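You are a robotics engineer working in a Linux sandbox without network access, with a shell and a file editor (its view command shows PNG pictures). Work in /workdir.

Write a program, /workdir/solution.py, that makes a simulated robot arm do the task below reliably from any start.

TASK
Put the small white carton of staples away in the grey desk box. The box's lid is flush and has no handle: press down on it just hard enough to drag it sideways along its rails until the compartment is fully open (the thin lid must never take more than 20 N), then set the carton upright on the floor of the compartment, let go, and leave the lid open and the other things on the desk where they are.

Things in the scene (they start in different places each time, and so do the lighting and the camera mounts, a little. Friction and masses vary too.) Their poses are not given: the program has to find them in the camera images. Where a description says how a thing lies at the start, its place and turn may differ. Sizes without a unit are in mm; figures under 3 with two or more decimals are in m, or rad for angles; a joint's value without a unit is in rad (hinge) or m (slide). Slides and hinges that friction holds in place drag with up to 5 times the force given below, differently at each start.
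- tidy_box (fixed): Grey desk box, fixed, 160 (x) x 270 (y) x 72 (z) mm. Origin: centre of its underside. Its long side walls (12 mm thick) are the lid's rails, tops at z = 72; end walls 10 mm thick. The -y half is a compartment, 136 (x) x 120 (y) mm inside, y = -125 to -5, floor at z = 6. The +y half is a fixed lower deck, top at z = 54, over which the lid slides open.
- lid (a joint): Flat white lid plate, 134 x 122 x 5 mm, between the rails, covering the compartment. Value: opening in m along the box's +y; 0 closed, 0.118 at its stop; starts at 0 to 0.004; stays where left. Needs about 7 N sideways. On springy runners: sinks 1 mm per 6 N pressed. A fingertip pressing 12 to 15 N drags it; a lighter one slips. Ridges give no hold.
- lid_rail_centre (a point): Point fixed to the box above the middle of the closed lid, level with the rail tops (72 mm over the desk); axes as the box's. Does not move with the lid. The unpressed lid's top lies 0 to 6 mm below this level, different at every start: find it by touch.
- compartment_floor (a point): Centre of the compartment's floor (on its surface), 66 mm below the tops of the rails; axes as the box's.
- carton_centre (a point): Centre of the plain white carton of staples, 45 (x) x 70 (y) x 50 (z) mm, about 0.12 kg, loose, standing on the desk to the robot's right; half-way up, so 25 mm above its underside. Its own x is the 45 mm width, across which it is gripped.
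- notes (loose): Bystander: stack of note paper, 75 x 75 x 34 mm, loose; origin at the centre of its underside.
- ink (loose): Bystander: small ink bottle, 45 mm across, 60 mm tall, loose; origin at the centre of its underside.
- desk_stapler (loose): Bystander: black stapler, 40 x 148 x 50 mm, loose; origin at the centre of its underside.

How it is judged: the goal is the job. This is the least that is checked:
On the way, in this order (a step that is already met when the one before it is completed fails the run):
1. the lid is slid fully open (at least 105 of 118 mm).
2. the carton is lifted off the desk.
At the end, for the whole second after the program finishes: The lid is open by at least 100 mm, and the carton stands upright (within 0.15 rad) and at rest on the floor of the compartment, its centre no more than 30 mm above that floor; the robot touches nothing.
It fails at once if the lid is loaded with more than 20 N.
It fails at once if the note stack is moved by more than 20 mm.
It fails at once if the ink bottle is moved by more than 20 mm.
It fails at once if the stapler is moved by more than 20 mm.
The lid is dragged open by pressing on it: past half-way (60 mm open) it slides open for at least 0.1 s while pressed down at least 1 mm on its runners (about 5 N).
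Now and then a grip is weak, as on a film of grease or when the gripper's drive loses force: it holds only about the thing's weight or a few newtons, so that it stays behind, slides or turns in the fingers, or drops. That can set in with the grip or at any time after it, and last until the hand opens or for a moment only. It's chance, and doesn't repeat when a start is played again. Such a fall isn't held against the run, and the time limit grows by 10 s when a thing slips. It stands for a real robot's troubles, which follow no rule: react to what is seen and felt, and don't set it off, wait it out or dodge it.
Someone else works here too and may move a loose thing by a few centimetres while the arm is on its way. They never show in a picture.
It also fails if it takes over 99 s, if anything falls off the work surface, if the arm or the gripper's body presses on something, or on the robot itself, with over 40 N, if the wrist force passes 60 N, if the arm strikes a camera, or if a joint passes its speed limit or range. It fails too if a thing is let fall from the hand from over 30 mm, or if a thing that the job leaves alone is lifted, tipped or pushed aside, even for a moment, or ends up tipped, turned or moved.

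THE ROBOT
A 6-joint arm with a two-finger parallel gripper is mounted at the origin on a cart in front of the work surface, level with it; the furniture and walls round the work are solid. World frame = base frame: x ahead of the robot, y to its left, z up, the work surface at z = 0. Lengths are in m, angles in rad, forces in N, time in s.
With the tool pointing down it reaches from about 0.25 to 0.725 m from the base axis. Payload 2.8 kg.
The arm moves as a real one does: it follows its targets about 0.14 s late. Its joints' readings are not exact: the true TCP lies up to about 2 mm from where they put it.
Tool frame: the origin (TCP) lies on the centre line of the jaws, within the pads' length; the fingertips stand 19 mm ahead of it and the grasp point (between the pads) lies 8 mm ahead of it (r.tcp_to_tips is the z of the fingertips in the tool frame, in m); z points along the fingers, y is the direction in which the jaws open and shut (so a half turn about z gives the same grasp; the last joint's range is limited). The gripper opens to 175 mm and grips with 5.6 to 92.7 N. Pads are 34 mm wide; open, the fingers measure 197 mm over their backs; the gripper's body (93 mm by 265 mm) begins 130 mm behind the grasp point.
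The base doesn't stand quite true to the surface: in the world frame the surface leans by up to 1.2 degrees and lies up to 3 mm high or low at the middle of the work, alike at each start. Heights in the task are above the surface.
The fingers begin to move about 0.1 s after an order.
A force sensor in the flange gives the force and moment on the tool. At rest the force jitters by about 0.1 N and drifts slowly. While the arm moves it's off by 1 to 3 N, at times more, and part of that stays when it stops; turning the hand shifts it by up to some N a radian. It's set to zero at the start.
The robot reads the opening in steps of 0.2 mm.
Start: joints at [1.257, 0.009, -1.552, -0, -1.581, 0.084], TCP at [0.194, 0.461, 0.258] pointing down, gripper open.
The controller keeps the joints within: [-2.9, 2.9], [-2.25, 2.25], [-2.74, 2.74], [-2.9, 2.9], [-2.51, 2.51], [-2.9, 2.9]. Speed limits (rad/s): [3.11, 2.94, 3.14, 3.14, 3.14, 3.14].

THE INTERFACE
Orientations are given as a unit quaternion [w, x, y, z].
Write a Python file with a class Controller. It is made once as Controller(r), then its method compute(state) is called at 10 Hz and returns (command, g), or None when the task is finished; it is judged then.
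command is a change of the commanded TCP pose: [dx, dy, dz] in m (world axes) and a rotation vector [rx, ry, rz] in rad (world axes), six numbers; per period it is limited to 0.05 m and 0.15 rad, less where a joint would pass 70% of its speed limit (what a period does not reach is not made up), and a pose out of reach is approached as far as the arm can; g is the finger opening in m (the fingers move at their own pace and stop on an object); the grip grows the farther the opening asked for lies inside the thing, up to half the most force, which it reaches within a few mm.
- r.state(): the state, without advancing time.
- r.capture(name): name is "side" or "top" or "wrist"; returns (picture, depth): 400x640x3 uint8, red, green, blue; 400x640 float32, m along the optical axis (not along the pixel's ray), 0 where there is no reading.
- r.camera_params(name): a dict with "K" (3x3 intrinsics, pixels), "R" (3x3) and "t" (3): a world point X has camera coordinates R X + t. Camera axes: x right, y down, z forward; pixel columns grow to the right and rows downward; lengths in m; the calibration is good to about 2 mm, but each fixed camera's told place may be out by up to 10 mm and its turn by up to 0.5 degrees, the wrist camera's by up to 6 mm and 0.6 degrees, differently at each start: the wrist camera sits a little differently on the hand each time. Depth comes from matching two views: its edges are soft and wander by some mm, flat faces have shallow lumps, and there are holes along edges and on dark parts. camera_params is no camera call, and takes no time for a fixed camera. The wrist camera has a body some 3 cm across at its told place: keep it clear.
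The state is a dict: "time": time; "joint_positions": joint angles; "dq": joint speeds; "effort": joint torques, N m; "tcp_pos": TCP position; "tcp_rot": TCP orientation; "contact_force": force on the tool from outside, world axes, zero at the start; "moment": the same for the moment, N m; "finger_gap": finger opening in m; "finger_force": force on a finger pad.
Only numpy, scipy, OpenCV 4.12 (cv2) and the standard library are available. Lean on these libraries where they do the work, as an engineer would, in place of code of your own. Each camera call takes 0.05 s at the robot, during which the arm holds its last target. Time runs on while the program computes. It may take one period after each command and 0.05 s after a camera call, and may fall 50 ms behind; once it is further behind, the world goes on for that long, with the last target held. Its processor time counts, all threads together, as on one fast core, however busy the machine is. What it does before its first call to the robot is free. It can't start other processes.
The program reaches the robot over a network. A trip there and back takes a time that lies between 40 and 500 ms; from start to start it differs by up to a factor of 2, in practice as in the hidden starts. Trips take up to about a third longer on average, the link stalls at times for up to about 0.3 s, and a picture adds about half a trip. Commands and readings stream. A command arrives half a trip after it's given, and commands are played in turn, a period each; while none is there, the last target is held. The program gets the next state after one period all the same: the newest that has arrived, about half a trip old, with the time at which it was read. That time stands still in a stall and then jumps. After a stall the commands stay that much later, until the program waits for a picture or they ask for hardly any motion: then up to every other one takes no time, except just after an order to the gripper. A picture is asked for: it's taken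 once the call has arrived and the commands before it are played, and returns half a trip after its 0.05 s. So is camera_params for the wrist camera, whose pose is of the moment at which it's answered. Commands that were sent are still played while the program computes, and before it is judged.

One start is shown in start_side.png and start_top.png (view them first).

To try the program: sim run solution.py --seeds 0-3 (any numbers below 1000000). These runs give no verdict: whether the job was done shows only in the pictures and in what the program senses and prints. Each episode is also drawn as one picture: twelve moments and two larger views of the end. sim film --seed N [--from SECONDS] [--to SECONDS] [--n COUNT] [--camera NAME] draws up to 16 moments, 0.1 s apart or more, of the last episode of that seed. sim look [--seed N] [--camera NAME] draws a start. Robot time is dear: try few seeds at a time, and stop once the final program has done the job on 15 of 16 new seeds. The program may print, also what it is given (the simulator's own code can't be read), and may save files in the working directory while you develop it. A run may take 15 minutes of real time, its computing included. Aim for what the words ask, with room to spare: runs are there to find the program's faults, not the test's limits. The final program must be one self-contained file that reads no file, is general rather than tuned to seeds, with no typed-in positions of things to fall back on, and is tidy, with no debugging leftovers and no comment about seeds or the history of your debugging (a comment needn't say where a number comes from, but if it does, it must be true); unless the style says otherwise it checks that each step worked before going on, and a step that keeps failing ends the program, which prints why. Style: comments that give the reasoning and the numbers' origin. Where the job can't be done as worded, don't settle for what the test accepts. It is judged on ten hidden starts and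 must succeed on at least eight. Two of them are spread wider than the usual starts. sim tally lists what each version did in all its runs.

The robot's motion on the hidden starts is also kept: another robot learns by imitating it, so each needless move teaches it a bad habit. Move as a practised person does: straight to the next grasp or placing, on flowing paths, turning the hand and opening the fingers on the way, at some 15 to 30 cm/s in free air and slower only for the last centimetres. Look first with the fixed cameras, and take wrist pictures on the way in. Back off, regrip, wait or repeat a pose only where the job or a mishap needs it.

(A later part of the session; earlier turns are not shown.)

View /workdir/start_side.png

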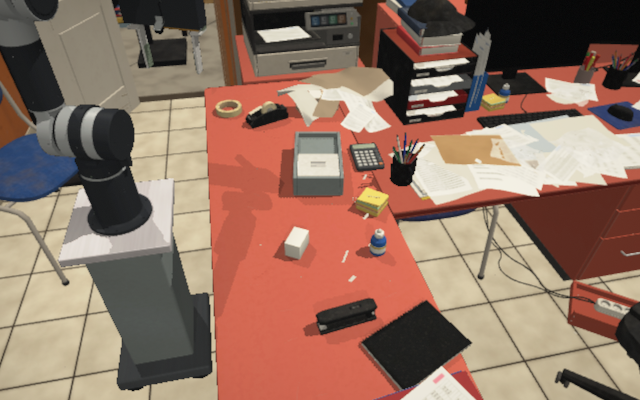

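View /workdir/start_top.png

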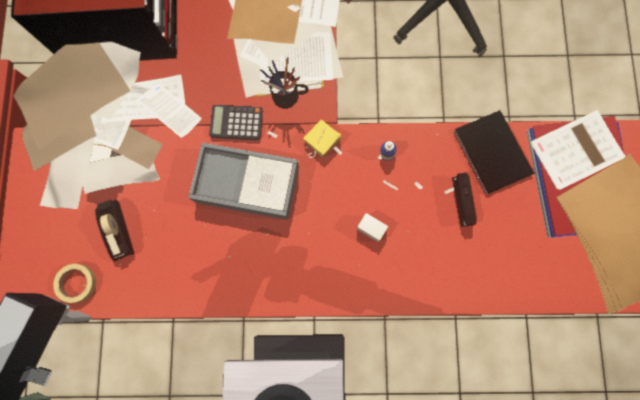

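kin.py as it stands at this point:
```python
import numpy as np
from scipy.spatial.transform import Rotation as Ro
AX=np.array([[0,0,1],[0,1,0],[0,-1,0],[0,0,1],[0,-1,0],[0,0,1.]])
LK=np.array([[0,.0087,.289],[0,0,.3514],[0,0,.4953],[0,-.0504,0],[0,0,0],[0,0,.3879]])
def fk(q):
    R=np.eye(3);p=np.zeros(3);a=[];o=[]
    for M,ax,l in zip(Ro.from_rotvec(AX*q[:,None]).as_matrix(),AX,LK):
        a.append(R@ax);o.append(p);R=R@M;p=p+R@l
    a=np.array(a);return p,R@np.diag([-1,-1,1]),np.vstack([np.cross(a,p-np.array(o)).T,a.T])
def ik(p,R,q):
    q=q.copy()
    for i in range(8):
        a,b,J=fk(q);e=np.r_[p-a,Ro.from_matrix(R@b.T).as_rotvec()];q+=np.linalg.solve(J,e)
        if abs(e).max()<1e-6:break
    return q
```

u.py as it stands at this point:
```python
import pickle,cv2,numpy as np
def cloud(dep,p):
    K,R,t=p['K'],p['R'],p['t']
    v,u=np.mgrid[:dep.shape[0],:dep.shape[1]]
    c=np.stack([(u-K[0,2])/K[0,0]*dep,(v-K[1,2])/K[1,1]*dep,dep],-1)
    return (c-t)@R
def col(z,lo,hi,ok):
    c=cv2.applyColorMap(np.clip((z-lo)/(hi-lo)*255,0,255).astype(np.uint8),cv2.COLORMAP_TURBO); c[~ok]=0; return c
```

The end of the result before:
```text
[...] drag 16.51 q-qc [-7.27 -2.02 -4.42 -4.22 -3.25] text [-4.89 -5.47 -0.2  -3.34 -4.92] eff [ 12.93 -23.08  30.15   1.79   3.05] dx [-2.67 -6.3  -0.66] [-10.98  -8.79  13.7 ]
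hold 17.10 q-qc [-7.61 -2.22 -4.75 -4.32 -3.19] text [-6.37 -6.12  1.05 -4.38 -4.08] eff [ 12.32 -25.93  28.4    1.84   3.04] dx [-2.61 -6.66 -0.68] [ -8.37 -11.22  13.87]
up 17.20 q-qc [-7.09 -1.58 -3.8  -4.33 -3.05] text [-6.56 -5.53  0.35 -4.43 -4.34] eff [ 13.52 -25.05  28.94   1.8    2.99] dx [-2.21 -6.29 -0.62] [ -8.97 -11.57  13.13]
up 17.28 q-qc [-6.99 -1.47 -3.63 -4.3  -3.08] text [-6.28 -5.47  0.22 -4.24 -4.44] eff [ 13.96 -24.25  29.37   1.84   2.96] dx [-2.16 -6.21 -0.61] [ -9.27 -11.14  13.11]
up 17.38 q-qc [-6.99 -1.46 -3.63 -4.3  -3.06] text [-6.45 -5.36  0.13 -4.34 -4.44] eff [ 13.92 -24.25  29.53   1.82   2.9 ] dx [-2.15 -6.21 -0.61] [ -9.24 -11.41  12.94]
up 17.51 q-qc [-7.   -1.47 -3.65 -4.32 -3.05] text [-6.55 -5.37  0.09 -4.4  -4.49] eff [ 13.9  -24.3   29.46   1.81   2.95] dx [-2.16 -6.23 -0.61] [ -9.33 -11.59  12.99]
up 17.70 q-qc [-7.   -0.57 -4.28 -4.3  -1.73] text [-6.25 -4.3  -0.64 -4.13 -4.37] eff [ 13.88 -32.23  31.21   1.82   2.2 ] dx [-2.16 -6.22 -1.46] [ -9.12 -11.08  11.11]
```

```bash
cd /workdir; cat > model.py <<'E'
"""Quasi-static stand-in for arm + lid, identified from the probe log."""
from kin import *
from collections import deque
class Model:
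    def __init__(m,p,yaw,fs=1.,T=10,mu=1.15,slope=0.,yawerr=0.,delay=4,gap=.004):
        m.K=np.array([3100,5300,3300,680,680,680.]);m.f=np.array([7.3,11.5,6.,2.,1.6,.3])*fs;m.B=m.K*.03
        m.pc=np.array(p,float);m.Rc=Ro.from_euler('xz',[np.pi,yaw]).as_matrix()
        a=np.arctan2(p[1],p[0]);m.q=ik(m.pc,m.Rc,np.array([a,.2,-1.6,0,-1.3,a-yaw]));m.q=ik(m.pc,m.Rc,m.q);m.qc=m.q.copy()
        m.I=m.f*np.array([-1,1,-1,0,1,-1]);m.u=np.array([np.cos(yaw+yawerr),np.sin(yaw+yawerr)]);m.z0=p[2]-gap;m.p0=m.pc.copy()
        m.T,m.mu,m.slope=T,mu,slope;m.Ft=np.zeros(2);m.lid=0.;m.t=0;m.N=0;m.Q=deque([np.zeros(6)]*delay);m.log=[];m.p=m.pc.copy()
    def state(m):
        p,R,_=fk(m.q)
        return dict(time=m.t,tcp_pos=p,tcp_rot=Ro.from_matrix(R).as_quat(scalar_first=True),joint_positions=m.q.copy(),contact_force=np.r_[m.Ft,m.N]+np.random.randn(3)*.3,finger_force=m.N/2,finger_gap=0.,dq=np.zeros(6))
    def step(m,c):
        m.Q.append(c);c=m.Q.popleft();m.pc=m.pc+c[:3];m.Rc=Ro.from_rotvec(c[3:]).as_matrix()@m.Rc
        q0=m.qc;m.qc=ik(m.pc,m.Rc,q0);n=100;p,_,J=fk(m.q);J=J[:3]
        for i in range(n):
            tau=m.K*(q0+(m.qc-q0)*(i+1)/n-m.q)+m.I+J.T@np.array([m.Ft[0],m.Ft[1],m.N])
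            dq=(tau-np.minimum(np.maximum(tau,-m.f),m.f))/m.B*.001;m.q=m.q+dq;d=J@dq;p=p+d
            m.N=max(0,6000*(m.z0+m.slope*((p-m.p0)[:2]@m.u)-p[2]))
            F=m.Ft-3e4*d[:2];a=-F@m.u
            if a>m.T and m.lid<.118: m.lid+=(a-m.T)/3e4;F=F+(a-m.T)*m.u
            nf=np.hypot(*F)
            if nf>m.mu*m.N:F*=m.mu*m.N/nf
            m.Ft=F
        m.t+=.1;m.log.append((m.t,m.N,-m.Ft@m.u,m.u[0]*m.Ft[1]-m.u[1]*m.Ft[0],m.lid*1e3,(p-m.p0)[:2]@m.u*1e3))
if __name__=='__main__':
    import pickle
    np.set_printoptions(precision=1,suppress=True)
    log,_=pickle.load(open('data/probe2.pkl','rb'));L=[l for l in log if 7.5<l[1]['time']<17.2]
    m=Model(L[0][2],1.227,T=12.3,gap=L[0][2][2]-.0848,slope=-.005,delay=4)
    for i,(a,b) in enumerate(zip(L,L[1:])):
        if i%3==0:print('%.1f'%b[1]['time'],b[1]['contact_force'],np.r_[m.Ft,m.N])
        m.step(np.r_[b[2]-a[2],0,0,0])
E
python3 model.py; python3 - <<'E'
from u import *
from kin import *
np.set_printoptions(precision=1,suppress=True,linewidth=200)
log,pics=pickle.load(open('data/probe2.pkl','rb'))
for k in (1,2,3,4):
    n,im,d,p,a,b=pics[k];R=Ro.from_quat(b['tcp_rot'],scalar_first=True).as_matrix()
    print('cam',(-p['R'].T@p['t']-b['tcp_pos'])@R*1e3, Ro.from_matrix(p['R']@R).as_rotvec()*1e3)
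    T=((cloud(d,p)-b['tcp_pos'])@R)[d>0]*1e3
    for z in range(-120,25,12):
        Q=T[(abs(T[:,2]-z)<6)]
        if len(Q)>5:print(z,len(Q),'x',np.percentile(Q[:,0],[5,50,95]),'y',np.percentile(Q[:,1],[1,50,99]))
E
```

```text
7.7 [-0.2  0.6 -0.3] [0. 0. 0.]
8.0 [-0.3  0.2 -0. ] [ 0. -0.  0.]
8.3 [-0.7  0.2  0.5] [-0.  0.  0.]
8.6 [-0.5  0.1  0.4] [-0.  0.  0.]
8.9 [-1.   0.4  2. ] [-0.5  0.   1.9]
9.2 [-2.2  0.2  6.1] [-1.4  0.1  5.1]
9.4 [-2.6  0.5  7.5] [-1.9  0.2  6.9]
9.8 [-3.   0.2  8.6] [-2.3  0.2  8. ]
10.1 [-3.3  0.2 10. ] [-2.6  0.2  9.1]
10.4 [-3.6  0.3 10.9] [-2.9  0.3 10.3]
10.7 [-3.5  0.6 12. ] [-3.2  0.3 11.4]
11.0 [-4.1  0.9 12.8] [-3.5  0.3 12.5]
11.3 [-4.5  0.6 13.6] [-3.9  0.4 13.7]
11.6 [-4.7  0.7 13.9] [-3.9  0.4 13.9]
11.9 [-4.6  0.7 14. ] [-3.9  0.4 14. ]
12.2 [-3.1 -0.6 17.5] [-2.3 -0.6 18. ]
12.5 [-10.3  -8.9  20.9] [-10.2  -9.4  21. ]
12.8 [-10.4  -8.7  19.7] [-10.1  -9.4  20.2]
13.1 [-10.3  -9.   18. ] [-9.9 -9.5 18.5]
13.4 [-10.4  -9.5  17.1] [-9.6 -9.6 17.1]
13.7 [-10.2  -9.8  16. ] [-9.5 -9.7 16. ]
14.0 [-10.1  -9.1  15.8] [-9.4 -9.7 15.2]
14.3 [-10.2  -9.3  14.9] [-9.4 -9.7 14.6]
14.6 [-10.1  -9.5  13.9] [-9.5 -9.7 14.1]
14.9 [-10.6  -9.8  14.2] [-9.6 -9.6 13.7]
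15.2 [-10.6  -9.9  14.5] [-9.7 -9.6 13.5]
15.5 [-11.   -9.6  13.9] [-9.8 -9.5 13.4]
15.8 [-10.6  -9.   13.5] [-10.   -9.5  13.2]
16.1 [-10.8  -9.1  14. ] [-10.1  -9.4  13.1]
16.4 [-11.9  -9.6  13.8] [-10.3  -9.4  13. ]
16.7 [-11.9  -8.8  13.7] [-10.5  -9.3  12.9]
17.0 [-11.4  -9.2  14.1] [-10.7  -9.2  12.9]
cam [  75.6   -1.2 -223.3] [  167.5   164.6 -1563.9]
-120 1615 x [15.8 24.  24.8] y [-87.2   4.4  79.2]
-108 298 x [ 5.4 15.9 20. ] y [-105.8   -2.1  109.1]
-96 571 x [ 2.8 13.5 14.4] y [-104.6    4.3   81. ]
-84 575 x [ 1.  13.3 14.2] y [-57.5   3.9  58.1]
-72 540 x [-9.3 13.  14. ] y [-51.5   3.4  13.3]
-60 955 x [-16.1   7.6  13.3] y [-61.1   1.2  12.8]
-48 372 x [ 2.9 13.  13.7] y [-97.7   0.2  67. ]
-36 307 x [-11.5  13.   13.7] y [-52.2   1.4  66. ]
-24 243 x [ 2.7 13.  13.9] y [-94.    0.4  48.4]
-12 223 x [ 9.6 13.  13.9] y [-13.    1.1  14.5]
0 161 x [ 2.3 13.1 14. ] y [-51.2   0.5 111.4]
12 95 x [-62.   12.5  13.6] y [-217.5   -2.1   22.3]
24 30 x [-72.   10.5  11.8] y [-203.3    0.4  199.3]
cam [  75.6   -1.2 -223.2] [  167.4   164.6 -1563.9]
-120 1583 x [16.1 24.  24.9] y [-78.1   4.4  84.2]
-108 318 x [ 5.2 16.1 20. ] y [-97.1   4.2 110.2]
-96 560 x [ 2.7 13.4 14.2] y [-105.2    4.1   55.1]
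-84 627 x [ 1.  13.3 14.1] y [-53.5   3.9  42.2]
-72 549 x [-9.3 13.  13.8] y [-12.6   3.4  20.5]
-60 971 x [-15.6   6.4  13.3] y [-12.1   1.1  14.9]
-48 391 x [-0.2 12.8 13.5] y [-35.2   0.7  16.9]
-36 321 x [ 6.2 12.9 14. ] y [-12.1   1.9  34.5]
-24 241 x [-0.4 12.9 13.7] y [-105.3   -0.2   31.6]
-12 212 x [ 0.4 12.9 13.6] y [-202.9    0.5   15.4]
0 161 x [10.2 13.  13.7] y [-67.   -0.1  11.4]
12 89 x [-12.9  12.7  13.3] y [-114.6    0.6   12.9]
24 43 x [-63.5  10.8  12.2] y [-69.7   2.9 210.7]
cam [  75.6   -1.2 -223.2] [  167.5   164.7 -1563.9]
-120 1906 x [13.6 23.6 24.8] y [-88.2  42.3  94.5]
-108 1104 x [ 7.  13.2 18.5] y [-93.8  45.8 102.4]
-96 1305 x [ 1.4 12.1 14.3] y [-70.5 -41.7 110.2]
-84 1327 x [-5.   8.5 13.8] y [-66.1  45.8  74.5]
-72 1162 x [-11.1   6.3  14. ] y [-55.1  45.1  59. ]
-60 1713 x [-15.7   2.5  13.6] y [-53.3  43.1  55.3]
-48 963 x [-15.7   6.9  13.5] y [-55.5  42.9  59.8]
-36 719 x [-18.1   5.   13.7] y [-60.9  42.8  61.3]
-24 683 x [-17.    6.3  14.3] y [-53.4  42.6  59.9]
-12 611 x [-17.    5.4  13.9] y [-58.1 -41.   58.8]
0 450 x [-19.5   3.5  13.7] y [-59.1  42.   66.1]
12 215 x [-30.3   3.8  12.9] y [-67.7 -41.6  56.6]
24 101 x [-70.8  -5.9  11. ] y [-241.3   44.4   70.7]
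cam [  75.6   -1.2 -223.2] [  167.4   164.6 -1563.9]
-120 1799 x [13.8 23.8 24.9] y [-87.2  26.   70.3]
-108 728 x [ 6.5 13.6 19.4] y [-104.7  -21.3   81. ]
-96 981 x [ 1.4 13.1 14.3] y [-83.7  25.9  81.6]
-84 928 x [-4.7 12.  13.8] y [-62.9  25.8  65.1]
-72 882 x [-10.6  10.4  13.8] y [-42.9  25.7  36.9]
-60 1387 x [-15.7   3.3  13.6] y [-33.3  23.   35.8]
-48 664 x [-17.9  10.8  14.1] y [-50.1  22.5  36.6]
-36 523 x [-21.3  10.2  13.9] y [-106.6   22.2   42.5]
-24 5406 x [-29.8  -2.1  28.8] y [-27.7  -0.2  28.7]
-12 3012 x [-31.8  14.3  34.5] y [-30.2   3.4  30. ]
0 396 x [-44.7  25.1  35. ] y [-31.9  -2.4  35.2]
12 233 x [-50.3  34.1  34.9] y [-77.2   0.6  36.6]
24 129 x [-52.4  33.   34.1] y [-35.5   3.6  56.1]
```

```bash
cd /workdir; cat > solution.py <<'E'
"""Slide the desk box's lid open with the fingertips and put the carton of staples inside.

The fixed cameras find the box and the carton, a wrist picture on the way in refines each,
and heights are found by touch. Readings answer a command about half a second late, so
every contact is approached with the target only a little ahead of the last reading:
that bounds the force however late the next reading is.

Units are m, rad, N and s. A hand pose is [x, y, z, yaw, pitch]: the TCP, the heading of
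the tool's x axis, and the lean about the jaw axis (0 = pointing straight down).
"""
from collections import deque
from dataclasses import dataclass

import cv2
import numpy as np
from scipy.interpolate import BSpline
from scipy.ndimage import map_coordinates, uniform_filter1d
from scipy.optimize import least_squares
from scipy.spatial.transform import Rotation

# Sizes from the task description.
BOX_HALF = np.array([0.080, 0.135])
RAIL_TOP, DECK_TOP, FLOOR_TOP = 0.072, 0.054, 0.006
WELL_Y = -0.065                     # centre of the compartment, and of the closed lid
WELL_HALF = np.array([0.068, 0.060])
LID_HALF_LENGTH = 0.061
CARTON = np.array([0.045, 0.070, 0.050])
PERIOD = 0.1
TCP_TO_GRASP = 0.008
PAD_HALF_WIDTH = 0.017
FINGER_THICKNESS = 0.011

# The arm, fitted to its own logged joint angles, torques and TCP poses: joint axes, the
# link after each joint, servo stiffness (N m/rad) and dry friction (N m).
JOINT_AXES = np.array([[0, 0, 1], [0, 1, 0], [0, -1, 0], [0, 0, 1], [0, -1, 0], [0, 0, 1.0]])
LINKS = np.array([[0, 0.0087, 0.289], [0, 0, 0.3514], [0, 0, 0.4953],
                  [0, -0.0504, 0], [0, 0, 0], [0, 0, 0.3879]])
JOINT_STIFFNESS = np.array([3100, 5300, 3300, 680, 680, 680.0])
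JOINT_FRICTION = np.array([7.3, 11.5, 6.0, 2.0, 1.6, 0.3])

PRESS_STIFFNESS = 4200.0            # N per m commanded, lid and arm in series (measured)
PRESS_FORCES = (13.5, 15.0, 16.0, 16.5)   # mid-way in 12..15 N; harder only after a slip
LID_GOAL = 0.1165                   # just short of the stop, which would add to the load
LID_OPEN = 0.111                    # the 105 mm needed, plus room for measuring error
HOVER = 0.095                       # fingertip height for looking: clears rails and bystanders
SQUEEZE = 0.0015                    # how far inside the carton the jaws are sent
FREE_SPEED, NEAR_SPEED, ACCELERATION = 0.28, 0.15, 0.7
UP = np.array([0, 0, 1.0, 0, 0])


class GiveUp(Exception):
    """A step keeps failing; the message says which."""


def heading(angle):
    return np.array([np.cos(angle), np.sin(angle)])


def hand_rotation(pose):
    return Rotation.from_euler("yxz", [pose[4], np.pi, pose[3]])


def tcp_rotation(state):
    return Rotation.from_quat(state["tcp_rot"], scalar_first=True)


def jacobian(joints):
    """Map from joint speeds to the TCP's linear and angular speed, in world axes."""
    frame, point, axes, origins = np.eye(3), np.zeros(3), [], []
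    turns = Rotation.from_rotvec(JOINT_AXES * joints[:, None]).as_matrix()
    for turn, axis, link in zip(turns, JOINT_AXES, LINKS):
        axes.append(frame @ axis)
        origins.append(point)
        frame = frame @ turn
        point = point + frame @ link
    return np.hstack([np.cross(axes, point - np.array(origins)), axes]).T


def nearest_yaw(yaw, xy, present):
    """Of the half turns of `yaw`, the nearest to `present` that the last joint can reach."""
    base_joint = np.arctan2(xy[1], xy[0]) - np.arcsin(LINKS[:, 1].sum() / np.hypot(*xy))
    options = yaw + np.pi * np.arange(-3, 4)
    options = options[np.abs(base_joint - options) < 2.85]      # its range is 2.9
    return options[np.argmin(np.abs(options - present))]


def flowing_path(corners, speed):
    """Poses, one per period, from rest to rest along a polyline with rounded corners."""
    degree = min(2, len(corners) - 1)
    knots = np.pad(np.linspace(0, 1, len(corners) - degree + 1), degree, mode="edge")
    poses = BSpline(knots, np.array(corners), degree)(np.linspace(0, 1, 120))
    # A radian counts as 0.25 m, which keeps turns below the 0.15 rad allowed per period.
    steps = np.diff(poses * [1, 1, 1, 0.25, 0.5], axis=0)
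    lengths = np.linalg.norm(steps, axis=1) + 1e-9
    bend = np.linalg.norm(np.diff(steps / lengths[:, None], axis=0), axis=1) / lengths[1:]
    # Squared speed limit at each sample, then the highest profile that can brake for all.
    limit = np.pad(np.minimum(speed ** 2, 1.5 * ACCELERATION / (bend + 1e-9)), 1)
    along = np.r_[0, np.cumsum(lengths)]
    speeds = np.sqrt(np.min(limit + 2 * ACCELERATION * np.abs(along[:, None] - along), axis=1))
    times = np.r_[0, np.cumsum(2 * lengths / (speeds[1:] + speeds[:-1]))]
    ticks = np.arange(-1, np.ceil(times[-1] / PERIOD) + 2) * PERIOD
    progress = uniform_filter1d(np.interp(ticks, times, along), 3, mode="nearest")[1:]
    return np.column_stack([np.interp(progress, along, column) for column in poses.T])


# ---------------------------------------------------------------------------- seeing

@dataclass
class Box:
    xy: np.ndarray
    yaw: float

    @property
    def axes(self):
        """Rows: the box's x (across) and y (the way the lid opens)."""
        return np.array([heading(self.yaw), heading(self.yaw + np.pi / 2)])

    def local(self, points):
        return (points[..., :2] - self.xy) @ self.axes.T

    def world(self, local):
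        return self.xy + np.asarray(local) @ self.axes

    def over_well(self, points, margin):
        return np.all(np.abs(self.local(points) - [0, WELL_Y]) < WELL_HALF - margin, axis=-1)

    def distance(self, points):
        """Horizontal distance from the box's outline, 0 inside it."""
        return np.linalg.norm(np.maximum(np.abs(self.local(points)) - BOX_HALF, 0), axis=-1)


@dataclass
class Carton:
    centre: np.ndarray
    rotation: Rotation

    @property
    def tilt(self):
        return np.arccos(np.clip(self.rotation.as_matrix()[2, 2], -1, 1))

    @property
    def half_height(self):
        return np.abs(self.rotation.as_matrix()[2]) @ CARTON / 2

    def distance(self, points):
        """Signed distance from the carton's surface."""
        beyond = np.abs((points - self.centre) @ self.rotation.as_matrix()) - CARTON / 2
        return np.linalg.norm(np.maximum(beyond, 0), axis=1) + np.minimum(beyond.max(axis=1), 0)


class View:
    """A picture as world points. Heights refer to the desk as this same picture shows it,
    which cancels most of the camera's mounting error."""

    def __init__(self, picture, depth, intrinsics, rotation, eye):
        self.intrinsics, self.rotation, self.eye = intrinsics, rotation, eye
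        rows, columns = np.indices(depth.shape, dtype=np.float32)
        to_world = np.column_stack([rotation.T @ np.linalg.inv(intrinsics), eye])
        self.points = cv2.transform(cv2.merge([columns * depth, rows * depth, depth]), to_world)
        x, y, z = cv2.split(self.points)
        self.valid = (depth > 0) & (x > 0.2) & (x * x + y * y < 0.85 ** 2)    # about in reach
        self.grey = cv2.cvtColor(picture, cv2.COLOR_RGB2GRAY).astype(np.float32)
        self.saturation = cv2.cvtColor(picture, cv2.COLOR_RGB2HSV)[..., 1] / np.float32(255)

        low = self.valid & (np.abs(z) < 0.03)
        desk = self.points[::5, ::5][low[::5, ::5]].astype(float)
        for _ in range(6):          # least squares, shedding whatever lies on the desk
            basis = np.column_stack([desk[:, :2], np.ones(len(desk))])
            self.plane = np.linalg.lstsq(basis, desk[:, 2], rcond=None)[0]
            error = desk[:, 2] - basis @ self.plane
            desk = desk[np.abs(error) <= 2.3 * error.std()]
        self.height = z - (self.plane[0] * x + self.plane[1] * y + self.plane[2])
        # Grey or white, even in the hand's shadow; not the red desk nor the black stapler.
        self.pale = (self.valid & (self.saturation < 0.35)
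                     & (self.grey > 0.45 * np.median(self.grey[low][::25])))

    def desk_z(self, xy):
        return xy @ self.plane[:2] + self.plane[2]

    def sample(self, image, xy, height):
        """Values of `image` at the points `height` above the desk; NaN outside the picture."""
        points = np.concatenate([xy, (self.desk_z(xy) + height)[..., None]], axis=-1)
        u, v, w = np.moveaxis((points - self.eye) @ (self.intrinsics @ self.rotation).T, -1, 0)
        return map_coordinates(image, [v / w, u / w], output=float, order=1, cval=np.nan)


def blobs(mask, least):
    """Row and column indices of each connected region of at least `least` pixels."""
    count, labels, stats, _ = cv2.connectedComponentsWithStats(mask.astype(np.uint8))
    return [np.nonzero(labels == i) for i in range(1, count)
            if stats[i, cv2.CC_STAT_AREA] >= least]


def rectangle(xy):
    """Centre, (short, long) sides and the short side's heading of the enclosing rectangle."""
    centre, sides, degrees = cv2.minAreaRect(xy.astype(np.float32))
    return np.array(centre), np.sort(sides), np.radians(degrees + 90 * (sides[0] > sides[1]))


def find_box(view):
    """The box in a fixed camera's view, or None: a pale block of the right size."""
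    cell, cells = 0.005, 360        # a map from above, centred on the base
    xy = view.points[view.pale & (view.height > 0.04) & (view.height < 0.09)][:, :2]
    plan = np.zeros((cells, cells), np.uint8)
    plan[tuple(np.round(xy / cell + cells / 2).astype(int).T)] = 1
    plan = cv2.morphologyEx(plan, cv2.MORPH_CLOSE, np.ones((3, 3)))
    outlines, _ = cv2.findContours(plan, cv2.RETR_EXTERNAL, cv2.CHAIN_APPROX_SIMPLE)
    cv2.drawContours(plan, outlines, -1, 1, cv2.FILLED)
    # A 105 mm disc fits in the box but not in a carton that stands against it.
    disc = cv2.getStructuringElement(cv2.MORPH_ELLIPSE, (21, 21))
    for blob in blobs(cv2.morphologyEx(plan, cv2.MORPH_OPEN, disc), 1):
        centre, sides, yaw = rectangle((np.transpose(blob) - cells / 2) * cell)
        if np.abs(sides - 2 * BOX_HALF).max() > 0.035:
            continue
        patch = np.mgrid[-0.05:0.05:6j, -0.04:0.04:6j].reshape(2, -1).T + [0, WELL_Y]
        white_end = max((Box(centre, yaw), Box(centre, yaw - np.pi)),
                        key=lambda b: np.median(view.sample(view.grey, b.world(patch), RAIL_TOP)))
        box = fit_box(view, white_end)
        if box:
            return box
    return None


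def fit_box(view, box):
    """Fit the box to its outline against the desk, or None. Colour edges are sharp where
    depth edges wander, and saturation takes no notice of shadows."""
    for search in (0.024, 0.008):
        offsets = np.linspace(-search, search, 65)
        edges = []
        for normal in np.array([[1, 0], [-1, 0], [0, 1], [0, -1]]):
            half = np.abs(normal) @ BOX_HALF
            # The outline is the foot of a wall that faces the camera, else the wall's top.
            height = 0.0 if box.local(view.eye) @ normal > half else RAIL_TOP
            stations = (normal + np.linspace(-0.85, 0.85, 30)[:, None] * normal[::-1]) * BOX_HALF
            lines = box.world(stations[:, None] + offsets[:, None] * normal)
            profiles = view.sample(view.saturation, lines, height)
            hidden = view.sample(np.float32(view.valid & (view.height > 0.1)), lines, height)
            for line, profile in zip(lines[~hidden.any(axis=1)], profiles[~hidden.any(axis=1)]):
                if profile[-1] - profile[0] > 0.25:
                    crossing = np.argmax(profile > (profile[0] + profile[-1]) / 2)
                    edges.append([*line[crossing], *normal, half])
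        if len(edges) < 30:
            return None
        edges = np.array(edges)
        start = np.r_[box.xy, box.yaw, 0.0]

        def misfit(p):
            # p[3] is the even shift that blur gives all edges; the weak pull to the start
            # holds whatever the visible edges leave open.
            reach = np.sum(Box(p[:2], p[2]).local(edges) * edges[:, 2:4], axis=1)
            return np.r_[reach - edges[:, 4] - p[3], (p - start) * [0.02, 0.02, 0.002, 0.5]]

        fit = least_squares(misfit, start, loss="soft_l1", f_scale=0.001)
        box = Box(fit.x[:2], fit.x[2])
    return box if np.median(np.abs(fit.fun)) < 0.002 else None


def measure_lid(view, box):
    """The lid's opening, from its leading edge: a step down from white lid to grey deck."""
    ys = np.arange(-0.03, 0.1235, 0.0005)
    grid = box.world(np.stack(np.meshgrid(np.linspace(-0.055, 0.055, 45), ys), axis=-1))
    clear = np.where(view.valid & (view.height < RAIL_TOP + 0.005), view.height, np.nan)
    level = RAIL_TOP - 0.003        # the middle of the lid's range of heights
    heights = np.ma.median(np.ma.masked_invalid(view.sample(clear, grid, level)), axis=1)
    on_lid = np.flatnonzero((heights > DECK_TOP + 0.007).filled(False) & (ys < 0.118))
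    if not len(on_lid):
        raise GiveUp("the lid is not visible on the box")
    # Depth says where the step is to within a few mm; brightness pins it down.
    fall = -np.gradient(np.median(view.sample(view.grey, grid, level), axis=1))
    near = np.abs(ys - ys[on_lid[-1]]) < 0.006
    return ys[near][np.argmax(np.nan_to_num(fall[near]))] - WELL_Y - LID_HALF_LENGTH


def fit_carton(points, guesses):
    """The pose that lays the carton's surface on the points, and the mean distance left."""
    points = points[::len(points) // 400 + 1].astype(float)
    fits = []
    for guess in guesses:
        def moved(p):
            return Carton(guess.centre + p[:3], Rotation.from_rotvec(p[3:]) * guess.rotation)

        def misfit(p):
            return np.r_[moved(p).distance(points), 0.02 * p[:3], 0.001 * p[3:]]

        fit = least_squares(misfit, np.zeros(6), loss="soft_l1", f_scale=0.002,
                            x_scale=[0.01] * 3 + [0.3] * 3, ftol=1e-3, max_nfev=25)
        fits.append((moved(fit.x), np.abs(fit.fun).mean()))
    return min(fits, key=lambda fit: fit[1])


def find_carton(view, box, blur):
    """The carton on the desk or in the box, or None. `blur` is how far the depth of this
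    camera strays at an edge."""
    mask = view.pale & (view.height > 0.025) & (view.height < RAIL_TOP + CARTON[1])
    points = view.points[mask]
    mask[mask] = ((box.distance(points) > blur) | box.over_well(points, blur + 0.003)
                  | (view.height[mask] > RAIL_TOP + 2 * blur))
    mask = cv2.morphologyEx(mask.astype(np.uint8), cv2.MORPH_CLOSE, np.ones((2, 2)))
    # The three ways to rest on a face: upright, on an end, on a side.
    rests = Rotation.from_rotvec(np.pi / 2 * np.array([[0, 0, 0], [1, 0, 0], [0, 1, 0]]))
    best, least = None, 0.035
    for blob in blobs(cv2.morphologyEx(mask, cv2.MORPH_OPEN, np.ones((5, 5))) & view.valid, 120):
        points, heights = view.points[blob], view.height[blob]
        xy, sides, yaw = rectangle(points[:, :2])
        top = np.percentile(heights, 75)
        errors = np.abs(np.abs(rests.apply(CARTON)) - [*sides, top]).sum(axis=1)
        if errors.min() < least:
            least = errors.min()
            best = points, Carton(np.r_[xy, view.desk_z(xy) + top / 2],
                                  Rotation.from_euler("z", yaw) * rests[np.argmin(errors)])
    if best is None:
        return None
    return best[1] if blur > 0.005 else fit_carton(best[0], [best[1]])[0]


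# ---------------------------------------------------------------------------- acting

class Controller:
    """The job is one generator that yields a command each period."""

    def __init__(self, r):
        self.r = r
        self.job = self.run()
        self.state = None
        self.pose = None                # where the hand is meant to be
        self.bias = np.zeros(6)         # what is added to that to offset the joints' give
        self.sent = None                # position and rotation that the commands add up to
        self.opening = 0.0
        self.mount = None               # wrist camera: intrinsics, rotation, place in the tool
        self.box = None
        self.box_seen_by = {}           # the box as each fixed camera places it
        self.slope = None               # of the desk, dz/dx and dz/dy
        self.desk_at_box = None

    def compute(self, state):
        self.state = state
        try:
            return next(self.job, None)
        except GiveUp as reason:
            print(f"Stopping: {reason}.")
            return None

    def run(self):
        rotation = tcp_rotation(self.state)
        self.sent = self.state["tcp_pos"], rotation
        self.pose = np.r_[self.state["tcp_pos"], rotation.as_euler("xyz")[2], 0.0]
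        carton = self.survey()
        yield from self.open_lid()
        yield from self.stow(carton)
        print("Done: the lid is open and the carton stands in the compartment.")

    # -- motion

    def command(self, pose):
        self.pose = pose
        position = pose[:3] + self.bias[:3]
        rotation = Rotation.from_rotvec(self.bias[3:]) * hand_rotation(pose)
        change = np.r_[position - self.sent[0], (rotation * self.sent[1].inv()).as_rotvec()]
        self.sent = position, rotation
        return change, self.opening

    def move(self, *corners, speed=FREE_SPEED, unless=lambda: False):
        """Flow past the corners to the last one. Brakes and returns False if `unless` fires."""
        for pose in flowing_path([self.pose, *corners], speed):
            if unless():
                step = pose - self.pose
                for share in (0.7, 0.4, 0.15):
                    yield self.command(self.pose + share * step)
                return False
            self.bias *= 0.7
            yield self.command(pose)
        return True

    def wait(self, seconds, until=lambda: False):
        for _ in range(round(seconds / PERIOD)):
            if until():
                return True
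            yield self.command(self.pose)
        return False

    def desk_z(self, xy):
        return self.desk_at_box + (xy - self.box.xy) @ self.slope

    def above(self, xy, tip_height, yaw):
        """The upright hand pose with the fingertips `tip_height` over the desk."""
        return np.r_[xy, self.desk_z(xy) + tip_height + self.r.tcp_to_tips, yaw, 0.0]

    # -- looking

    def fixed_view(self, name):
        camera = self.r.camera_params(name)
        return View(*self.r.capture(name), camera["K"], camera["R"], -camera["R"].T @ camera["t"])

    def wrist_view(self):
        yield from self.wait(0.1)       # with the path's soft end, covers the arm's 0.14 s lag
        images = self.r.capture("wrist")
        self.state = self.r.state()
        intrinsics, rotation, place = self.mount
        tool = tcp_rotation(self.state).as_matrix()
        return View(*images, intrinsics, rotation @ tool.T, self.state["tcp_pos"] + tool @ place)

    def in_tool(self, points):
        return (points - self.state["tcp_pos"]) @ tcp_rotation(self.state).as_matrix()

    def hide_hand(self, view):
        """Keep the grey fingers and their carriers from being taken for the carton."""
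        x, y, z = self.in_tool(view.points[view.pale]).T
        fingers = ((np.abs(x) < PAD_HALF_WIDTH + 0.008) & (z < self.r.tcp_to_tips + 0.015)
                   & (np.abs(y) > self.state["finger_gap"] / 2 - 0.004))
        view.pale[view.pale] = ~fingers & (z > -0.06)

    def survey(self):
        """Find box, desk and carton with the fixed cameras, averaging their mounting errors."""
        camera = self.r.camera_params("wrist")
        self.mount = (camera["K"], camera["R"] @ tcp_rotation(self.state).as_matrix(),
                      self.in_tool(-camera["R"].T @ camera["t"]))
        views = {name: self.fixed_view(name) for name in ("top", "side")}
        box = find_box(views["top"]) or find_box(views["side"])
        if box is None:
            raise GiveUp("neither fixed camera shows the box")
        self.box_seen_by = {name: fit_box(view, box) or box for name, view in views.items()}
        boxes = self.box_seen_by.values()
        self.box = Box(np.mean([b.xy for b in boxes], axis=0), np.mean([b.yaw for b in boxes]))
        self.slope = np.mean([view.plane[:2] for view in views.values()], axis=0)
        self.desk_at_box = np.mean([view.desk_z(self.box.xy) for view in views.values()])
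        return self.locate_carton(views.get)

    def locate_carton(self, view_from):
        for name, box in self.box_seen_by.items():
            carton = find_carton(view_from(name), box, blur=0.008)
            if carton:
                carton.centre[:2] += self.box.xy - box.xy
                return carton
        raise GiveUp("neither fixed camera shows the carton")

    def correct_mount(self, shift):
        """Move the wrist camera's assumed place, and what it has measured, by a world vector."""
        intrinsics, rotation, place = self.mount
        self.mount = intrinsics, rotation, place + tcp_rotation(self.state).inv().apply(shift)
        self.box = Box(self.box.xy + shift[:2], self.box.yaw)
        self.desk_at_box += shift[2]

    def finger_error(self, view):
        """How far, sideways, the wrist camera misplaces the shut fingers (a world vector)."""
        points = self.in_tool(view.points[view.valid & (view.height > RAIL_TOP + 0.02)])
        points = points[np.all(np.abs(points - [PAD_HALF_WIDTH, 0, -0.01]) < 0.022, axis=1)]
        if len(points) < 100:
            return np.zeros(3)
        front = np.median(points[:, 0])
        across = np.percentile(points[np.abs(points[:, 0] - front) < 0.002, 1], [5, 95]).mean()
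        return tcp_rotation(self.state).apply([front - PAD_HALF_WIDTH, across, 0.0])

    # -- the lid

    def open_lid(self):
        # The camera leads, so that it sees the lid's front edge throughout. The fingertips
        # land 20 mm behind the lid's middle, which leaves room in front should they slip.
        yaw = np.arctan2(*self.box.axes[1, ::-1])
        press_y = WELL_Y - 0.02
        yield from self.move(self.above(self.box.world([0, press_y]), RAIL_TOP + 0.05, yaw))
        view = yield from self.wrist_view()
        box = fit_box(view, self.box)
        if box is None:
            raise GiveUp("the wrist camera does not show the box where the others did")
        lid = measure_lid(view, box)
        lid_height = np.median(view.height[view.valid & box.over_well(view.points, 0.02)
                                           & (view.height < RAIL_TOP + 0.005)])
        # All three cameras are told their turn about equally well.
        self.slope = (2 * self.slope + view.plane[:2]) / 3
        self.box = Box(box.xy, (2 * self.box.yaw + box.yaw) / 3)
        spot = box.world([0, press_y])
        self.desk_at_box += view.desk_z(spot) - self.desk_z(spot)
        self.correct_mount(-self.finger_error(view))

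        touching, doubt = False, 0.008      # the camera's height may be 6 mm out until touched
        for force in PRESS_FORCES:
            if not touching:
                landing = self.above(self.box.world([0, press_y + lid]), lid_height, yaw)
                start = landing + doubt * UP
                hop = [self.pose + 0.04 * UP] if self.pose[2] < start[2] + 0.01 else []
                yield from self.move(*hop, start + 0.02 * UP, start, speed=NEAR_SPEED)
                surface, joints = yield from self.press(force, landing[2] - 0.012)
                self.correct_mount(np.array([0, 0, surface - landing[2]]))
                doubt = 0.003
            touching = yield from self.drag(LID_GOAL - lid, force, joints)
            view = yield from self.wrist_view()
            lid = measure_lid(view, fit_box(view, self.box) or self.box)
            print(f"Dragged at {force} N: the lid is {lid * 1000:.0f} mm open.")
            if lid >= LID_OPEN:
                return
            # After a short slip the fingers carry on from where they are.
            touching &= self.box.local(self.pose)[1] - lid < WELL_Y + 0.025
        yield from self.move(self.pose + 0.04 * UP)
        raise GiveUp("the lid does not slide open under any press that is safe for it")

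    def lid_load(self, tare):
        """The press on the lid. The two shut pads share it, and their sensor is free of the
        flange's 1 to 3 N of error; the flange only counts where it says more than that."""
        return max(2 * self.state["finger_force"], self.state["contact_force"][2] - tare[2] - 3.0)

    def press(self, force, lowest):
        """Feel for the lid and load it. Returns the TCP height of the unloaded surface."""
        readings = deque(maxlen=5)
        readings.append(self.state["contact_force"])
        for _ in range(120):
            tare = np.mean(readings, axis=0)
            load, z = self.lid_load(tare), self.state["tcp_pos"][2]
            if load > 0.4 * force:      # the rest is already on its way, or added by the drag
                return z + load / 6000, JointGive(self.state, tare)     # it sinks 1 mm per 6 N
            if z < lowest:
                break
            if load < 0.2:
                readings.append(self.state["contact_force"])
            step = np.clip(self.pose[2] - (z - force / PRESS_STIFFNESS), 0, 0.0006)
            yield self.command(self.pose - (step if load < 0.2 else 0) * UP)
        yield from self.move(self.pose + 0.04 * UP)
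        raise GiveUp("the fingertips do not find the lid at the height it was seen")

    def drag(self, distance, force, joints):
        """Slide along the rails at a steady press. Returns False if the lid is lost."""
        across, along = self.box.axes
        direction = np.r_[along, along @ self.slope]
        # 4 cm/s with 0.8 s ramps: slow enough for the late force readings to follow a slope.
        steps = np.convolve(np.ones(int(distance / 0.004) + 1), np.ones(8))
        unanswered = deque([np.zeros(2)], maxlen=6)     # corrections too new to be felt yet
        last_time = None
        for step in np.r_[0, 0, 0, steps * distance / steps.sum()]:
            load = self.lid_load(joints.tare)
            if load < 1.0:
                return False
            push = (self.state["contact_force"] - joints.tare)[:2]
            error = np.array([load - force, push @ across]) / PRESS_STIFFNESS - sum(unanswered)
            fresh, last_time = self.state["time"] != last_time, self.state["time"]
            rise, side = error * [0.4, 0.3] * fresh * (step > 0)
            unanswered.append(np.array([rise, side]))
            self.bias = joints.bias(self.state, direction, step)
            yield self.command(self.pose + np.r_[step * direction + [*(side * across), rise], 0, 0])
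        return True

    # -- the carton

    def stow(self, carton):
        """Look, grasp, carry and set down, until a look shows the carton in its place."""
        xy, yaw = carton.centre[:2], self.grasp_for(carton)[0][3]
        opening = CARTON[0] + 0.05
        for _ in range(8):
            yield from self.hover(xy, yaw, opening)
            view = yield from self.wrist_view()
            self.hide_hand(view)
            carton = find_carton(view, self.box, blur=0.004)
            if carton is None:
                carton = self.locate_carton(self.fixed_view)
            elif self.is_stowed(carton):
                return
            elif np.linalg.norm(carton.centre[:2] - xy) < 0.06:
                xy = yield from self.transfer(carton, view)
                yaw, opening = self.pose[3], max(self.opening, CARTON[0] + 0.024)
                continue
            xy, yaw = carton.centre[:2], self.grasp_for(carton)[0][3]
        raise GiveUp("the carton is still not standing in the compartment after several tries")

    def hover(self, xy, yaw, opening):
        goal = self.above(xy, HOVER, yaw)
        corners = [goal]
        if np.linalg.norm(xy - self.pose[:2]) > 0.02 and self.pose[2] < goal[2]:
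            corners = [self.pose + 0.012 * UP, self.pose + (goal[2] + 0.04 - self.pose[2]) * UP, goal]
        low = self.pose[2] + 0.02
        for command, _ in self.move(*corners):
            if self.pose[2] > min(low, goal[2] - 0.002):
                self.opening = opening
            yield command, self.opening

    def is_stowed(self, carton):
        height = carton.centre[2] - self.desk_z(carton.centre[:2]) - FLOOR_TOP
        return (self.box.over_well(carton.centre, 0.02) and carton.tilt < 0.1
                and height < CARTON[2] / 2 + 0.005)

    def grasp_for(self, carton):
        axes = carton.rotation.as_matrix()
        yaw = nearest_yaw(np.arctan2(axes[1, 0], axes[0, 0]) + np.pi / 2, carton.centre[:2], self.pose[3])
        return np.r_[carton.centre + [0, 0, TCP_TO_GRASP], yaw, 0.0], CARTON[0]

    def transfer(self, carton, view):
        grasp, width = self.grasp_for(carton)
        rise = self.pose[2] - grasp[2]
        self.opening = width + 0.03
        yield from self.move(grasp + (rise - 0.015) * UP, grasp + 0.03 * UP, grasp, speed=NEAR_SPEED)
        self.opening = width - SQUEEZE
        yield from self.wait(2.0, lambda: self.state["finger_gap"] < width + 0.001)

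        def lost():
            return self.state["finger_gap"] < width - SQUEEZE + 0.0005 and self.state["finger_force"] < 0.1

        well = self.box.world([0, WELL_Y - 0.002])
        over = self.above(well, RAIL_TOP + 0.045, nearest_yaw(self.box.yaw + np.pi / 2, well, grasp[3]))
        top = grasp + (over[2] - grasp[2]) * UP
        room = np.clip(self.box.distance(grasp) - 0.045, 0.01, 0.1)
        share = min(2 * room / np.linalg.norm(well - grasp[:2]), 0.8)
        if not (yield from self.move(top, top + share * (over - top), over, unless=lost)):
            print("lost")
            return self.state["tcp_pos"][:2]
        view = yield from self.wrist_view()
        if lost():
            print("lost")
            return self.state["tcp_pos"][:2]
        points = view.points[view.pale & (view.height > RAIL_TOP + 0.01)]
        points = points[np.all(np.abs(self.in_tool(points)) < [0.07, width / 2 - 0.004, 0.06], axis=1)]
        turn = hand_rotation(over) * hand_rotation(grasp).inv()
        held, err = fit_carton(points, [Carton(over[:3] + turn.apply(carton.centre - grasp[:3]), turn * carton.rotation)])
        print("held", self.in_tool(held.centre) * 1000, held.tilt, err)
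        place = over + np.r_[0, 0, self.desk_z(well) + FLOOR_TOP + held.half_height - held.centre[2], 0, 0]
        yield from self.move(place + 0.002 * UP, speed=NEAR_SPEED)
        tare = self.state["contact_force"][2]
        for _ in range(60):
            z = self.state["tcp_pos"][2]
            if self.state["contact_force"][2] - tare > 3.5 or z < place[2] - 0.005:
                break
            yield self.command(self.pose - np.clip(self.pose[2] - z + 0.002, 0, 0.0005) * UP)
        print("set", (z - place[2]) * 1000)
        self.opening = width + 0.024
        yield from self.wait(2.0, lambda: self.state["finger_gap"] > width + 0.004)
        return well


class JointGive:
    """Feed-forward for the way the joints give during the drag.

    In contact each joint is a spring against dry friction. One that has to reverse stands
    still for some 4 mrad while the others go on, which drives the fingertips 2 mm into the
    lid and adds 7 N. So each target is led by the joint's friction and its share of the pull.
    """

    def __init__(self, state, tare):
        self.tare = tare
        descent = np.linalg.solve(jacobian(state["joint_positions"]), [0, 0, -1, 0, 0, 0])
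        self.start = np.sign(descent) * [0, 1, 1, 0, 1, 0]
        # The base joint bears no weight: its torque tells which way it leans on its friction.
        self.start[0] = np.clip(state["effort"][0] / JOINT_FRICTION[0], -1, 1)
        self.lean = self.start.copy()
        self.pull = 0.0

    def bias(self, state, direction, step):
        matrix = jacobian(state["joint_positions"])
        turn = np.linalg.solve(matrix, np.r_[step * direction, 0, 0, 0]) * [1, 1, 1, 0, 1, 0]
        # A lead changes sides within 0.6 mrad of travel, but takes at least 0.4 s over it.
        self.lean = np.clip(self.lean + np.clip(turn / 0.0003, -0.5, 0.5), -1, 1)
        self.pull = min(self.pull + 2.0 * (step > 0), 9.0)
        torque = JOINT_FRICTION * (self.lean - self.start) + self.pull * direction @ matrix[:3]
        return matrix @ (torque / JOINT_STIFFNESS)
E
cat > t_model.py <<'E'
import sys,itertools; from model import *; import solution as S
from multiprocessing import Pool
np.set_printoptions(precision=1,suppress=True,linewidth=200)
def run(a):
    xy,byaw,kw=a; yaw=np.pi/2+byaw;m=Model([*xy,.09],yaw,**kw);c=S.Controller(None);c.state=m.state();c.pose=np.r_[xy,.09,yaw,0];c.sent=(c.pose[:3].copy(),S.hand_rotation(c.pose));c.box=S.Box(np.array(xy),byaw);c.slope=np.zeros(2)
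    def job():
        s,j=yield from c.press(S.PRESS_FORCES[0],.07); m.i0=len(m.log)
        yield from c.drag(.1145,S.PRESS_FORCES[0],j); yield from c.wait(.6); m.i1=len(m.log)
        yield from c.move(c.pose+.012*S.UP,c.pose+.06*S.UP,c.pose+[0,-.3,.03,0,0])
    for cmd,g in job():
        m.step(cmd);c.state=m.state()
        if len(m.log)>getattr(m,'i1',999)+10:break
    L=np.array(m.log);mv=(L[:,5]>1)&(np.arange(len(L))<m.i1)
    return L,np.array([L[:,1].max(),L[mv,1].min(),abs(L[:,3]).max(),np.linalg.norm(L[:,1:4],axis=1).max(),L[m.i1,4],L[-1,4],L[m.i1,5]])
if __name__=='__main__':
    A=[(xy,y,dict(fs=fs,slope=sl,gap=g)) for xy in([.43,-.03],[.62,.06]) for y in(-.45,-.2,0,.15,.45) for fs,sl,g in((.75,-.003,.004),(1,0,.0043),(1.25,.003,.0046))]
    print('Nmax Nmin lat tot lid lidend travel')
    for a,(L,r) in zip(A,Pool(4).map(run,A)):print(a[0],a[1],a[2]['fs'],r)
E
cat > t_fixed.py <<'E'
import pickle,time,numpy as np,solution as S
np.set_printoptions(precision=1,suppress=True,linewidth=200)
for i in range(12):
    d=pickle.load(open('data/s%d.pkl'%i,'rb'))
    for n in('top','side'):
        t=time.process_time();p=d[n+'_p'];v=S.View(*d[n],p['K'],p['R'],-p['R'].T@p['t']);b=S.find_box(v);own=b is not None
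        if n=='side':b=S.fit_box(v,b0)
        b0=b;c=b and S.find_carton(v,b,.008)
        print(i,n,own,b and (b.xy*1e3,round(np.degrees(b.yaw),2)),c and (c.centre*1e3,c.rotation.as_euler('xyz',degrees=True)),round(time.process_time()-t,2))
E
export OPENBLAS_NUM_THREADS=1; python3 t_fixed.py; python3 t_model.py
```

```text
0 top True (array([583.3,   6.1]), np.float64(-19.78)) (array([ 566.4, -358.6,   28.9]), array([ 0. ,  0. , 25.6])) 0.04
0 side True (array([571.5,   7.5]), np.float64(-19.34)) (array([ 563.6, -352.2,   21.2]), array([-39.2,  90. ,   0. ])) 0.04
1 top True (array([583.5, 213. ]), np.float64(17.97)) (array([ 567.9, -259.8,   19.7]), array([-160.3,   90. ,    0. ])) 0.03
1 side True (array([594.1, 193.7]), np.float64(17.81)) (array([ 583.3, -272.7,   21.8]), array([  0. ,   0. , 158.7])) 0.03
2 top True (array([632.3,  92.2]), np.float64(-16.49)) (array([ 484.8, -201.4,   35.5]), array([0. , 0. , 4.1])) 0.03
2 side True (array([629.4,  95. ]), np.float64(-16.17)) (array([ 489.9, -183.2,   27.9]), array([-5.1, 90. ,  0. ])) 0.03
3 top True (array([565.2, 144.4]), np.float64(3.33)) (array([ 524.6, -349. ,   33.4]), array([  0.,   0., 154.])) 0.03
3 side True (array([572.2, 147.3]), np.float64(3.05)) (array([ 536.4, -334.4,   23.2]), array([  0. ,   0. , 162.6])) 0.03
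4 top True (array([583.5,  15.6]), np.float64(-17.26)) (array([ 459.8, -253.2,   16.8]), array([  0. ,   0. , 177.5])) 0.03
4 side True (array([583.8,  12.5]), np.float64(-16.57)) (array([ 468.5, -254.7,   21.1]), array([  0. ,   0. , 176.1])) 0.03
5 top True (array([634.2, 104.3]), np.float64(-8.93)) (array([ 579.3, -358. ,   20.9]), array([  0. ,   0. , 163.6])) 0.03
5 side True (array([626.2, 107.7]), np.float64(-8.54)) (array([ 585.1, -349.3,   28.2]), array([  0. ,   0. , 163.4])) 0.03
6 top True (array([550.8,  67.7]), np.float64(-4.81)) (array([ 432.2, -362.8,   35.3]), array([  0. ,   0. , 161.2])) 0.02
6 side True (array([560. ,  74.7]), np.float64(-5.08)) (array([ 445.7, -343.5,   26.8]), array([-158.8,   90. ,    0. ])) 0.03
7 top True (array([454.3,  54.2]), np.float64(-10.76)) (array([ 529.4, -317.2,   25.5]), array([  0. ,   0. , 151.3])) 0.02
7 side True (array([445.3,  56.4]), np.float64(-10.81)) (array([ 531.3, -300.4,   26.6]), array([  0. ,   0. , 153.6])) 0.03
8 top True (array([450. , 101.8]), np.float64(11.37)) (array([ 458.2, -415.2,   30.5]), array([-144.8,   90. ,    0. ])) 0.03
8 side True (array([451.1, 100.8]), np.float64(11.33)) (array([ 462.8, -412.3,   20.2]), array([  0. ,   0. , 139.8])) 0.03
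9 top True (array([595. , 127.8]), np.float64(10.89)) (array([ 429.2, -326.5,   30.5]), array([-141.5,   90. ,    0. ])) 0.03
9 side True (array([572.1, 124.5]), np.float64(11.5)) (array([ 417.8, -324.6,   26.9]), array([  0. ,   0. , 149.8])) 0.03
10 top True (array([614.9,  18.3]), np.float64(-14.24)) (array([ 530.9, -177.8,   24. ]), array([ 0. ,  0. , 13.8])) 0.03
10 side True (array([609.8,  24. ]), np.float64(-13.82)) (array([ 532.4, -160.9,   30.8]), array([-2.4, 90. ,  0. ])) 0.03
11 top True (array([433. , 121.5]), np.float64(-18.88)) (array([ 444.8, -321.4,   21.4]), array([  0. ,   0. , 176.4])) 0.02
11 side True (array([443.9, 118.3]), np.float64(-18.6)) (array([ 463.6, -313.9,   33.5]), array([  0. ,   0. , 172.8])) 0.03
Nmax Nmin lat tot lid lidend travel
<sys>:0: UserWarning: Gimbal lock detected. Setting third angle to zero since it is not possible to uniquely determine all angles.
multiprocessing.pool.RemoteTraceback: 
"""
Traceback (most recent call last):
  File "/workdir/t_model.py", line 10, in run
    for cmd,g in job():
                 ~~~^^
  File "/workdir/t_model.py", line 7, in job
    s,j=yield from c.press(S.PRESS_FORCES[0],.07); m.i0=len(m.log)
        ^^^^^^^^^^^^^^^^^^^^^^^^^^^^^^^^^^^^^^^^^
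  File "/workdir/solution.py", line 509, in press
    return z + load / 6000, JointGive(self.state, tare)     # it sinks 1 mm per 6 N
                            ~~~~~~~~~^^^^^^^^^^^^^^^^^^
  File "/workdir/solution.py", line 638, in __init__
    self.start[0] = np.clip(state["effort"][0] / JOINT_FRICTION[0], -1, 1)
                            ~~~~~^^^^^^^^^^
KeyError: 'effort'
"""

The above exception was the direct cause of the following exception:

Traceback (most recent call last):
  File "/workdir/t_model.py", line 18, in <module>
    for a,(L,r) in zip(A,Pool(4).map(run,A)):print(a[0],a[1],a[2]['fs'],r)
                         ~~~~~~~~~~~^^^^^^^
KeyError: 'effort'
```

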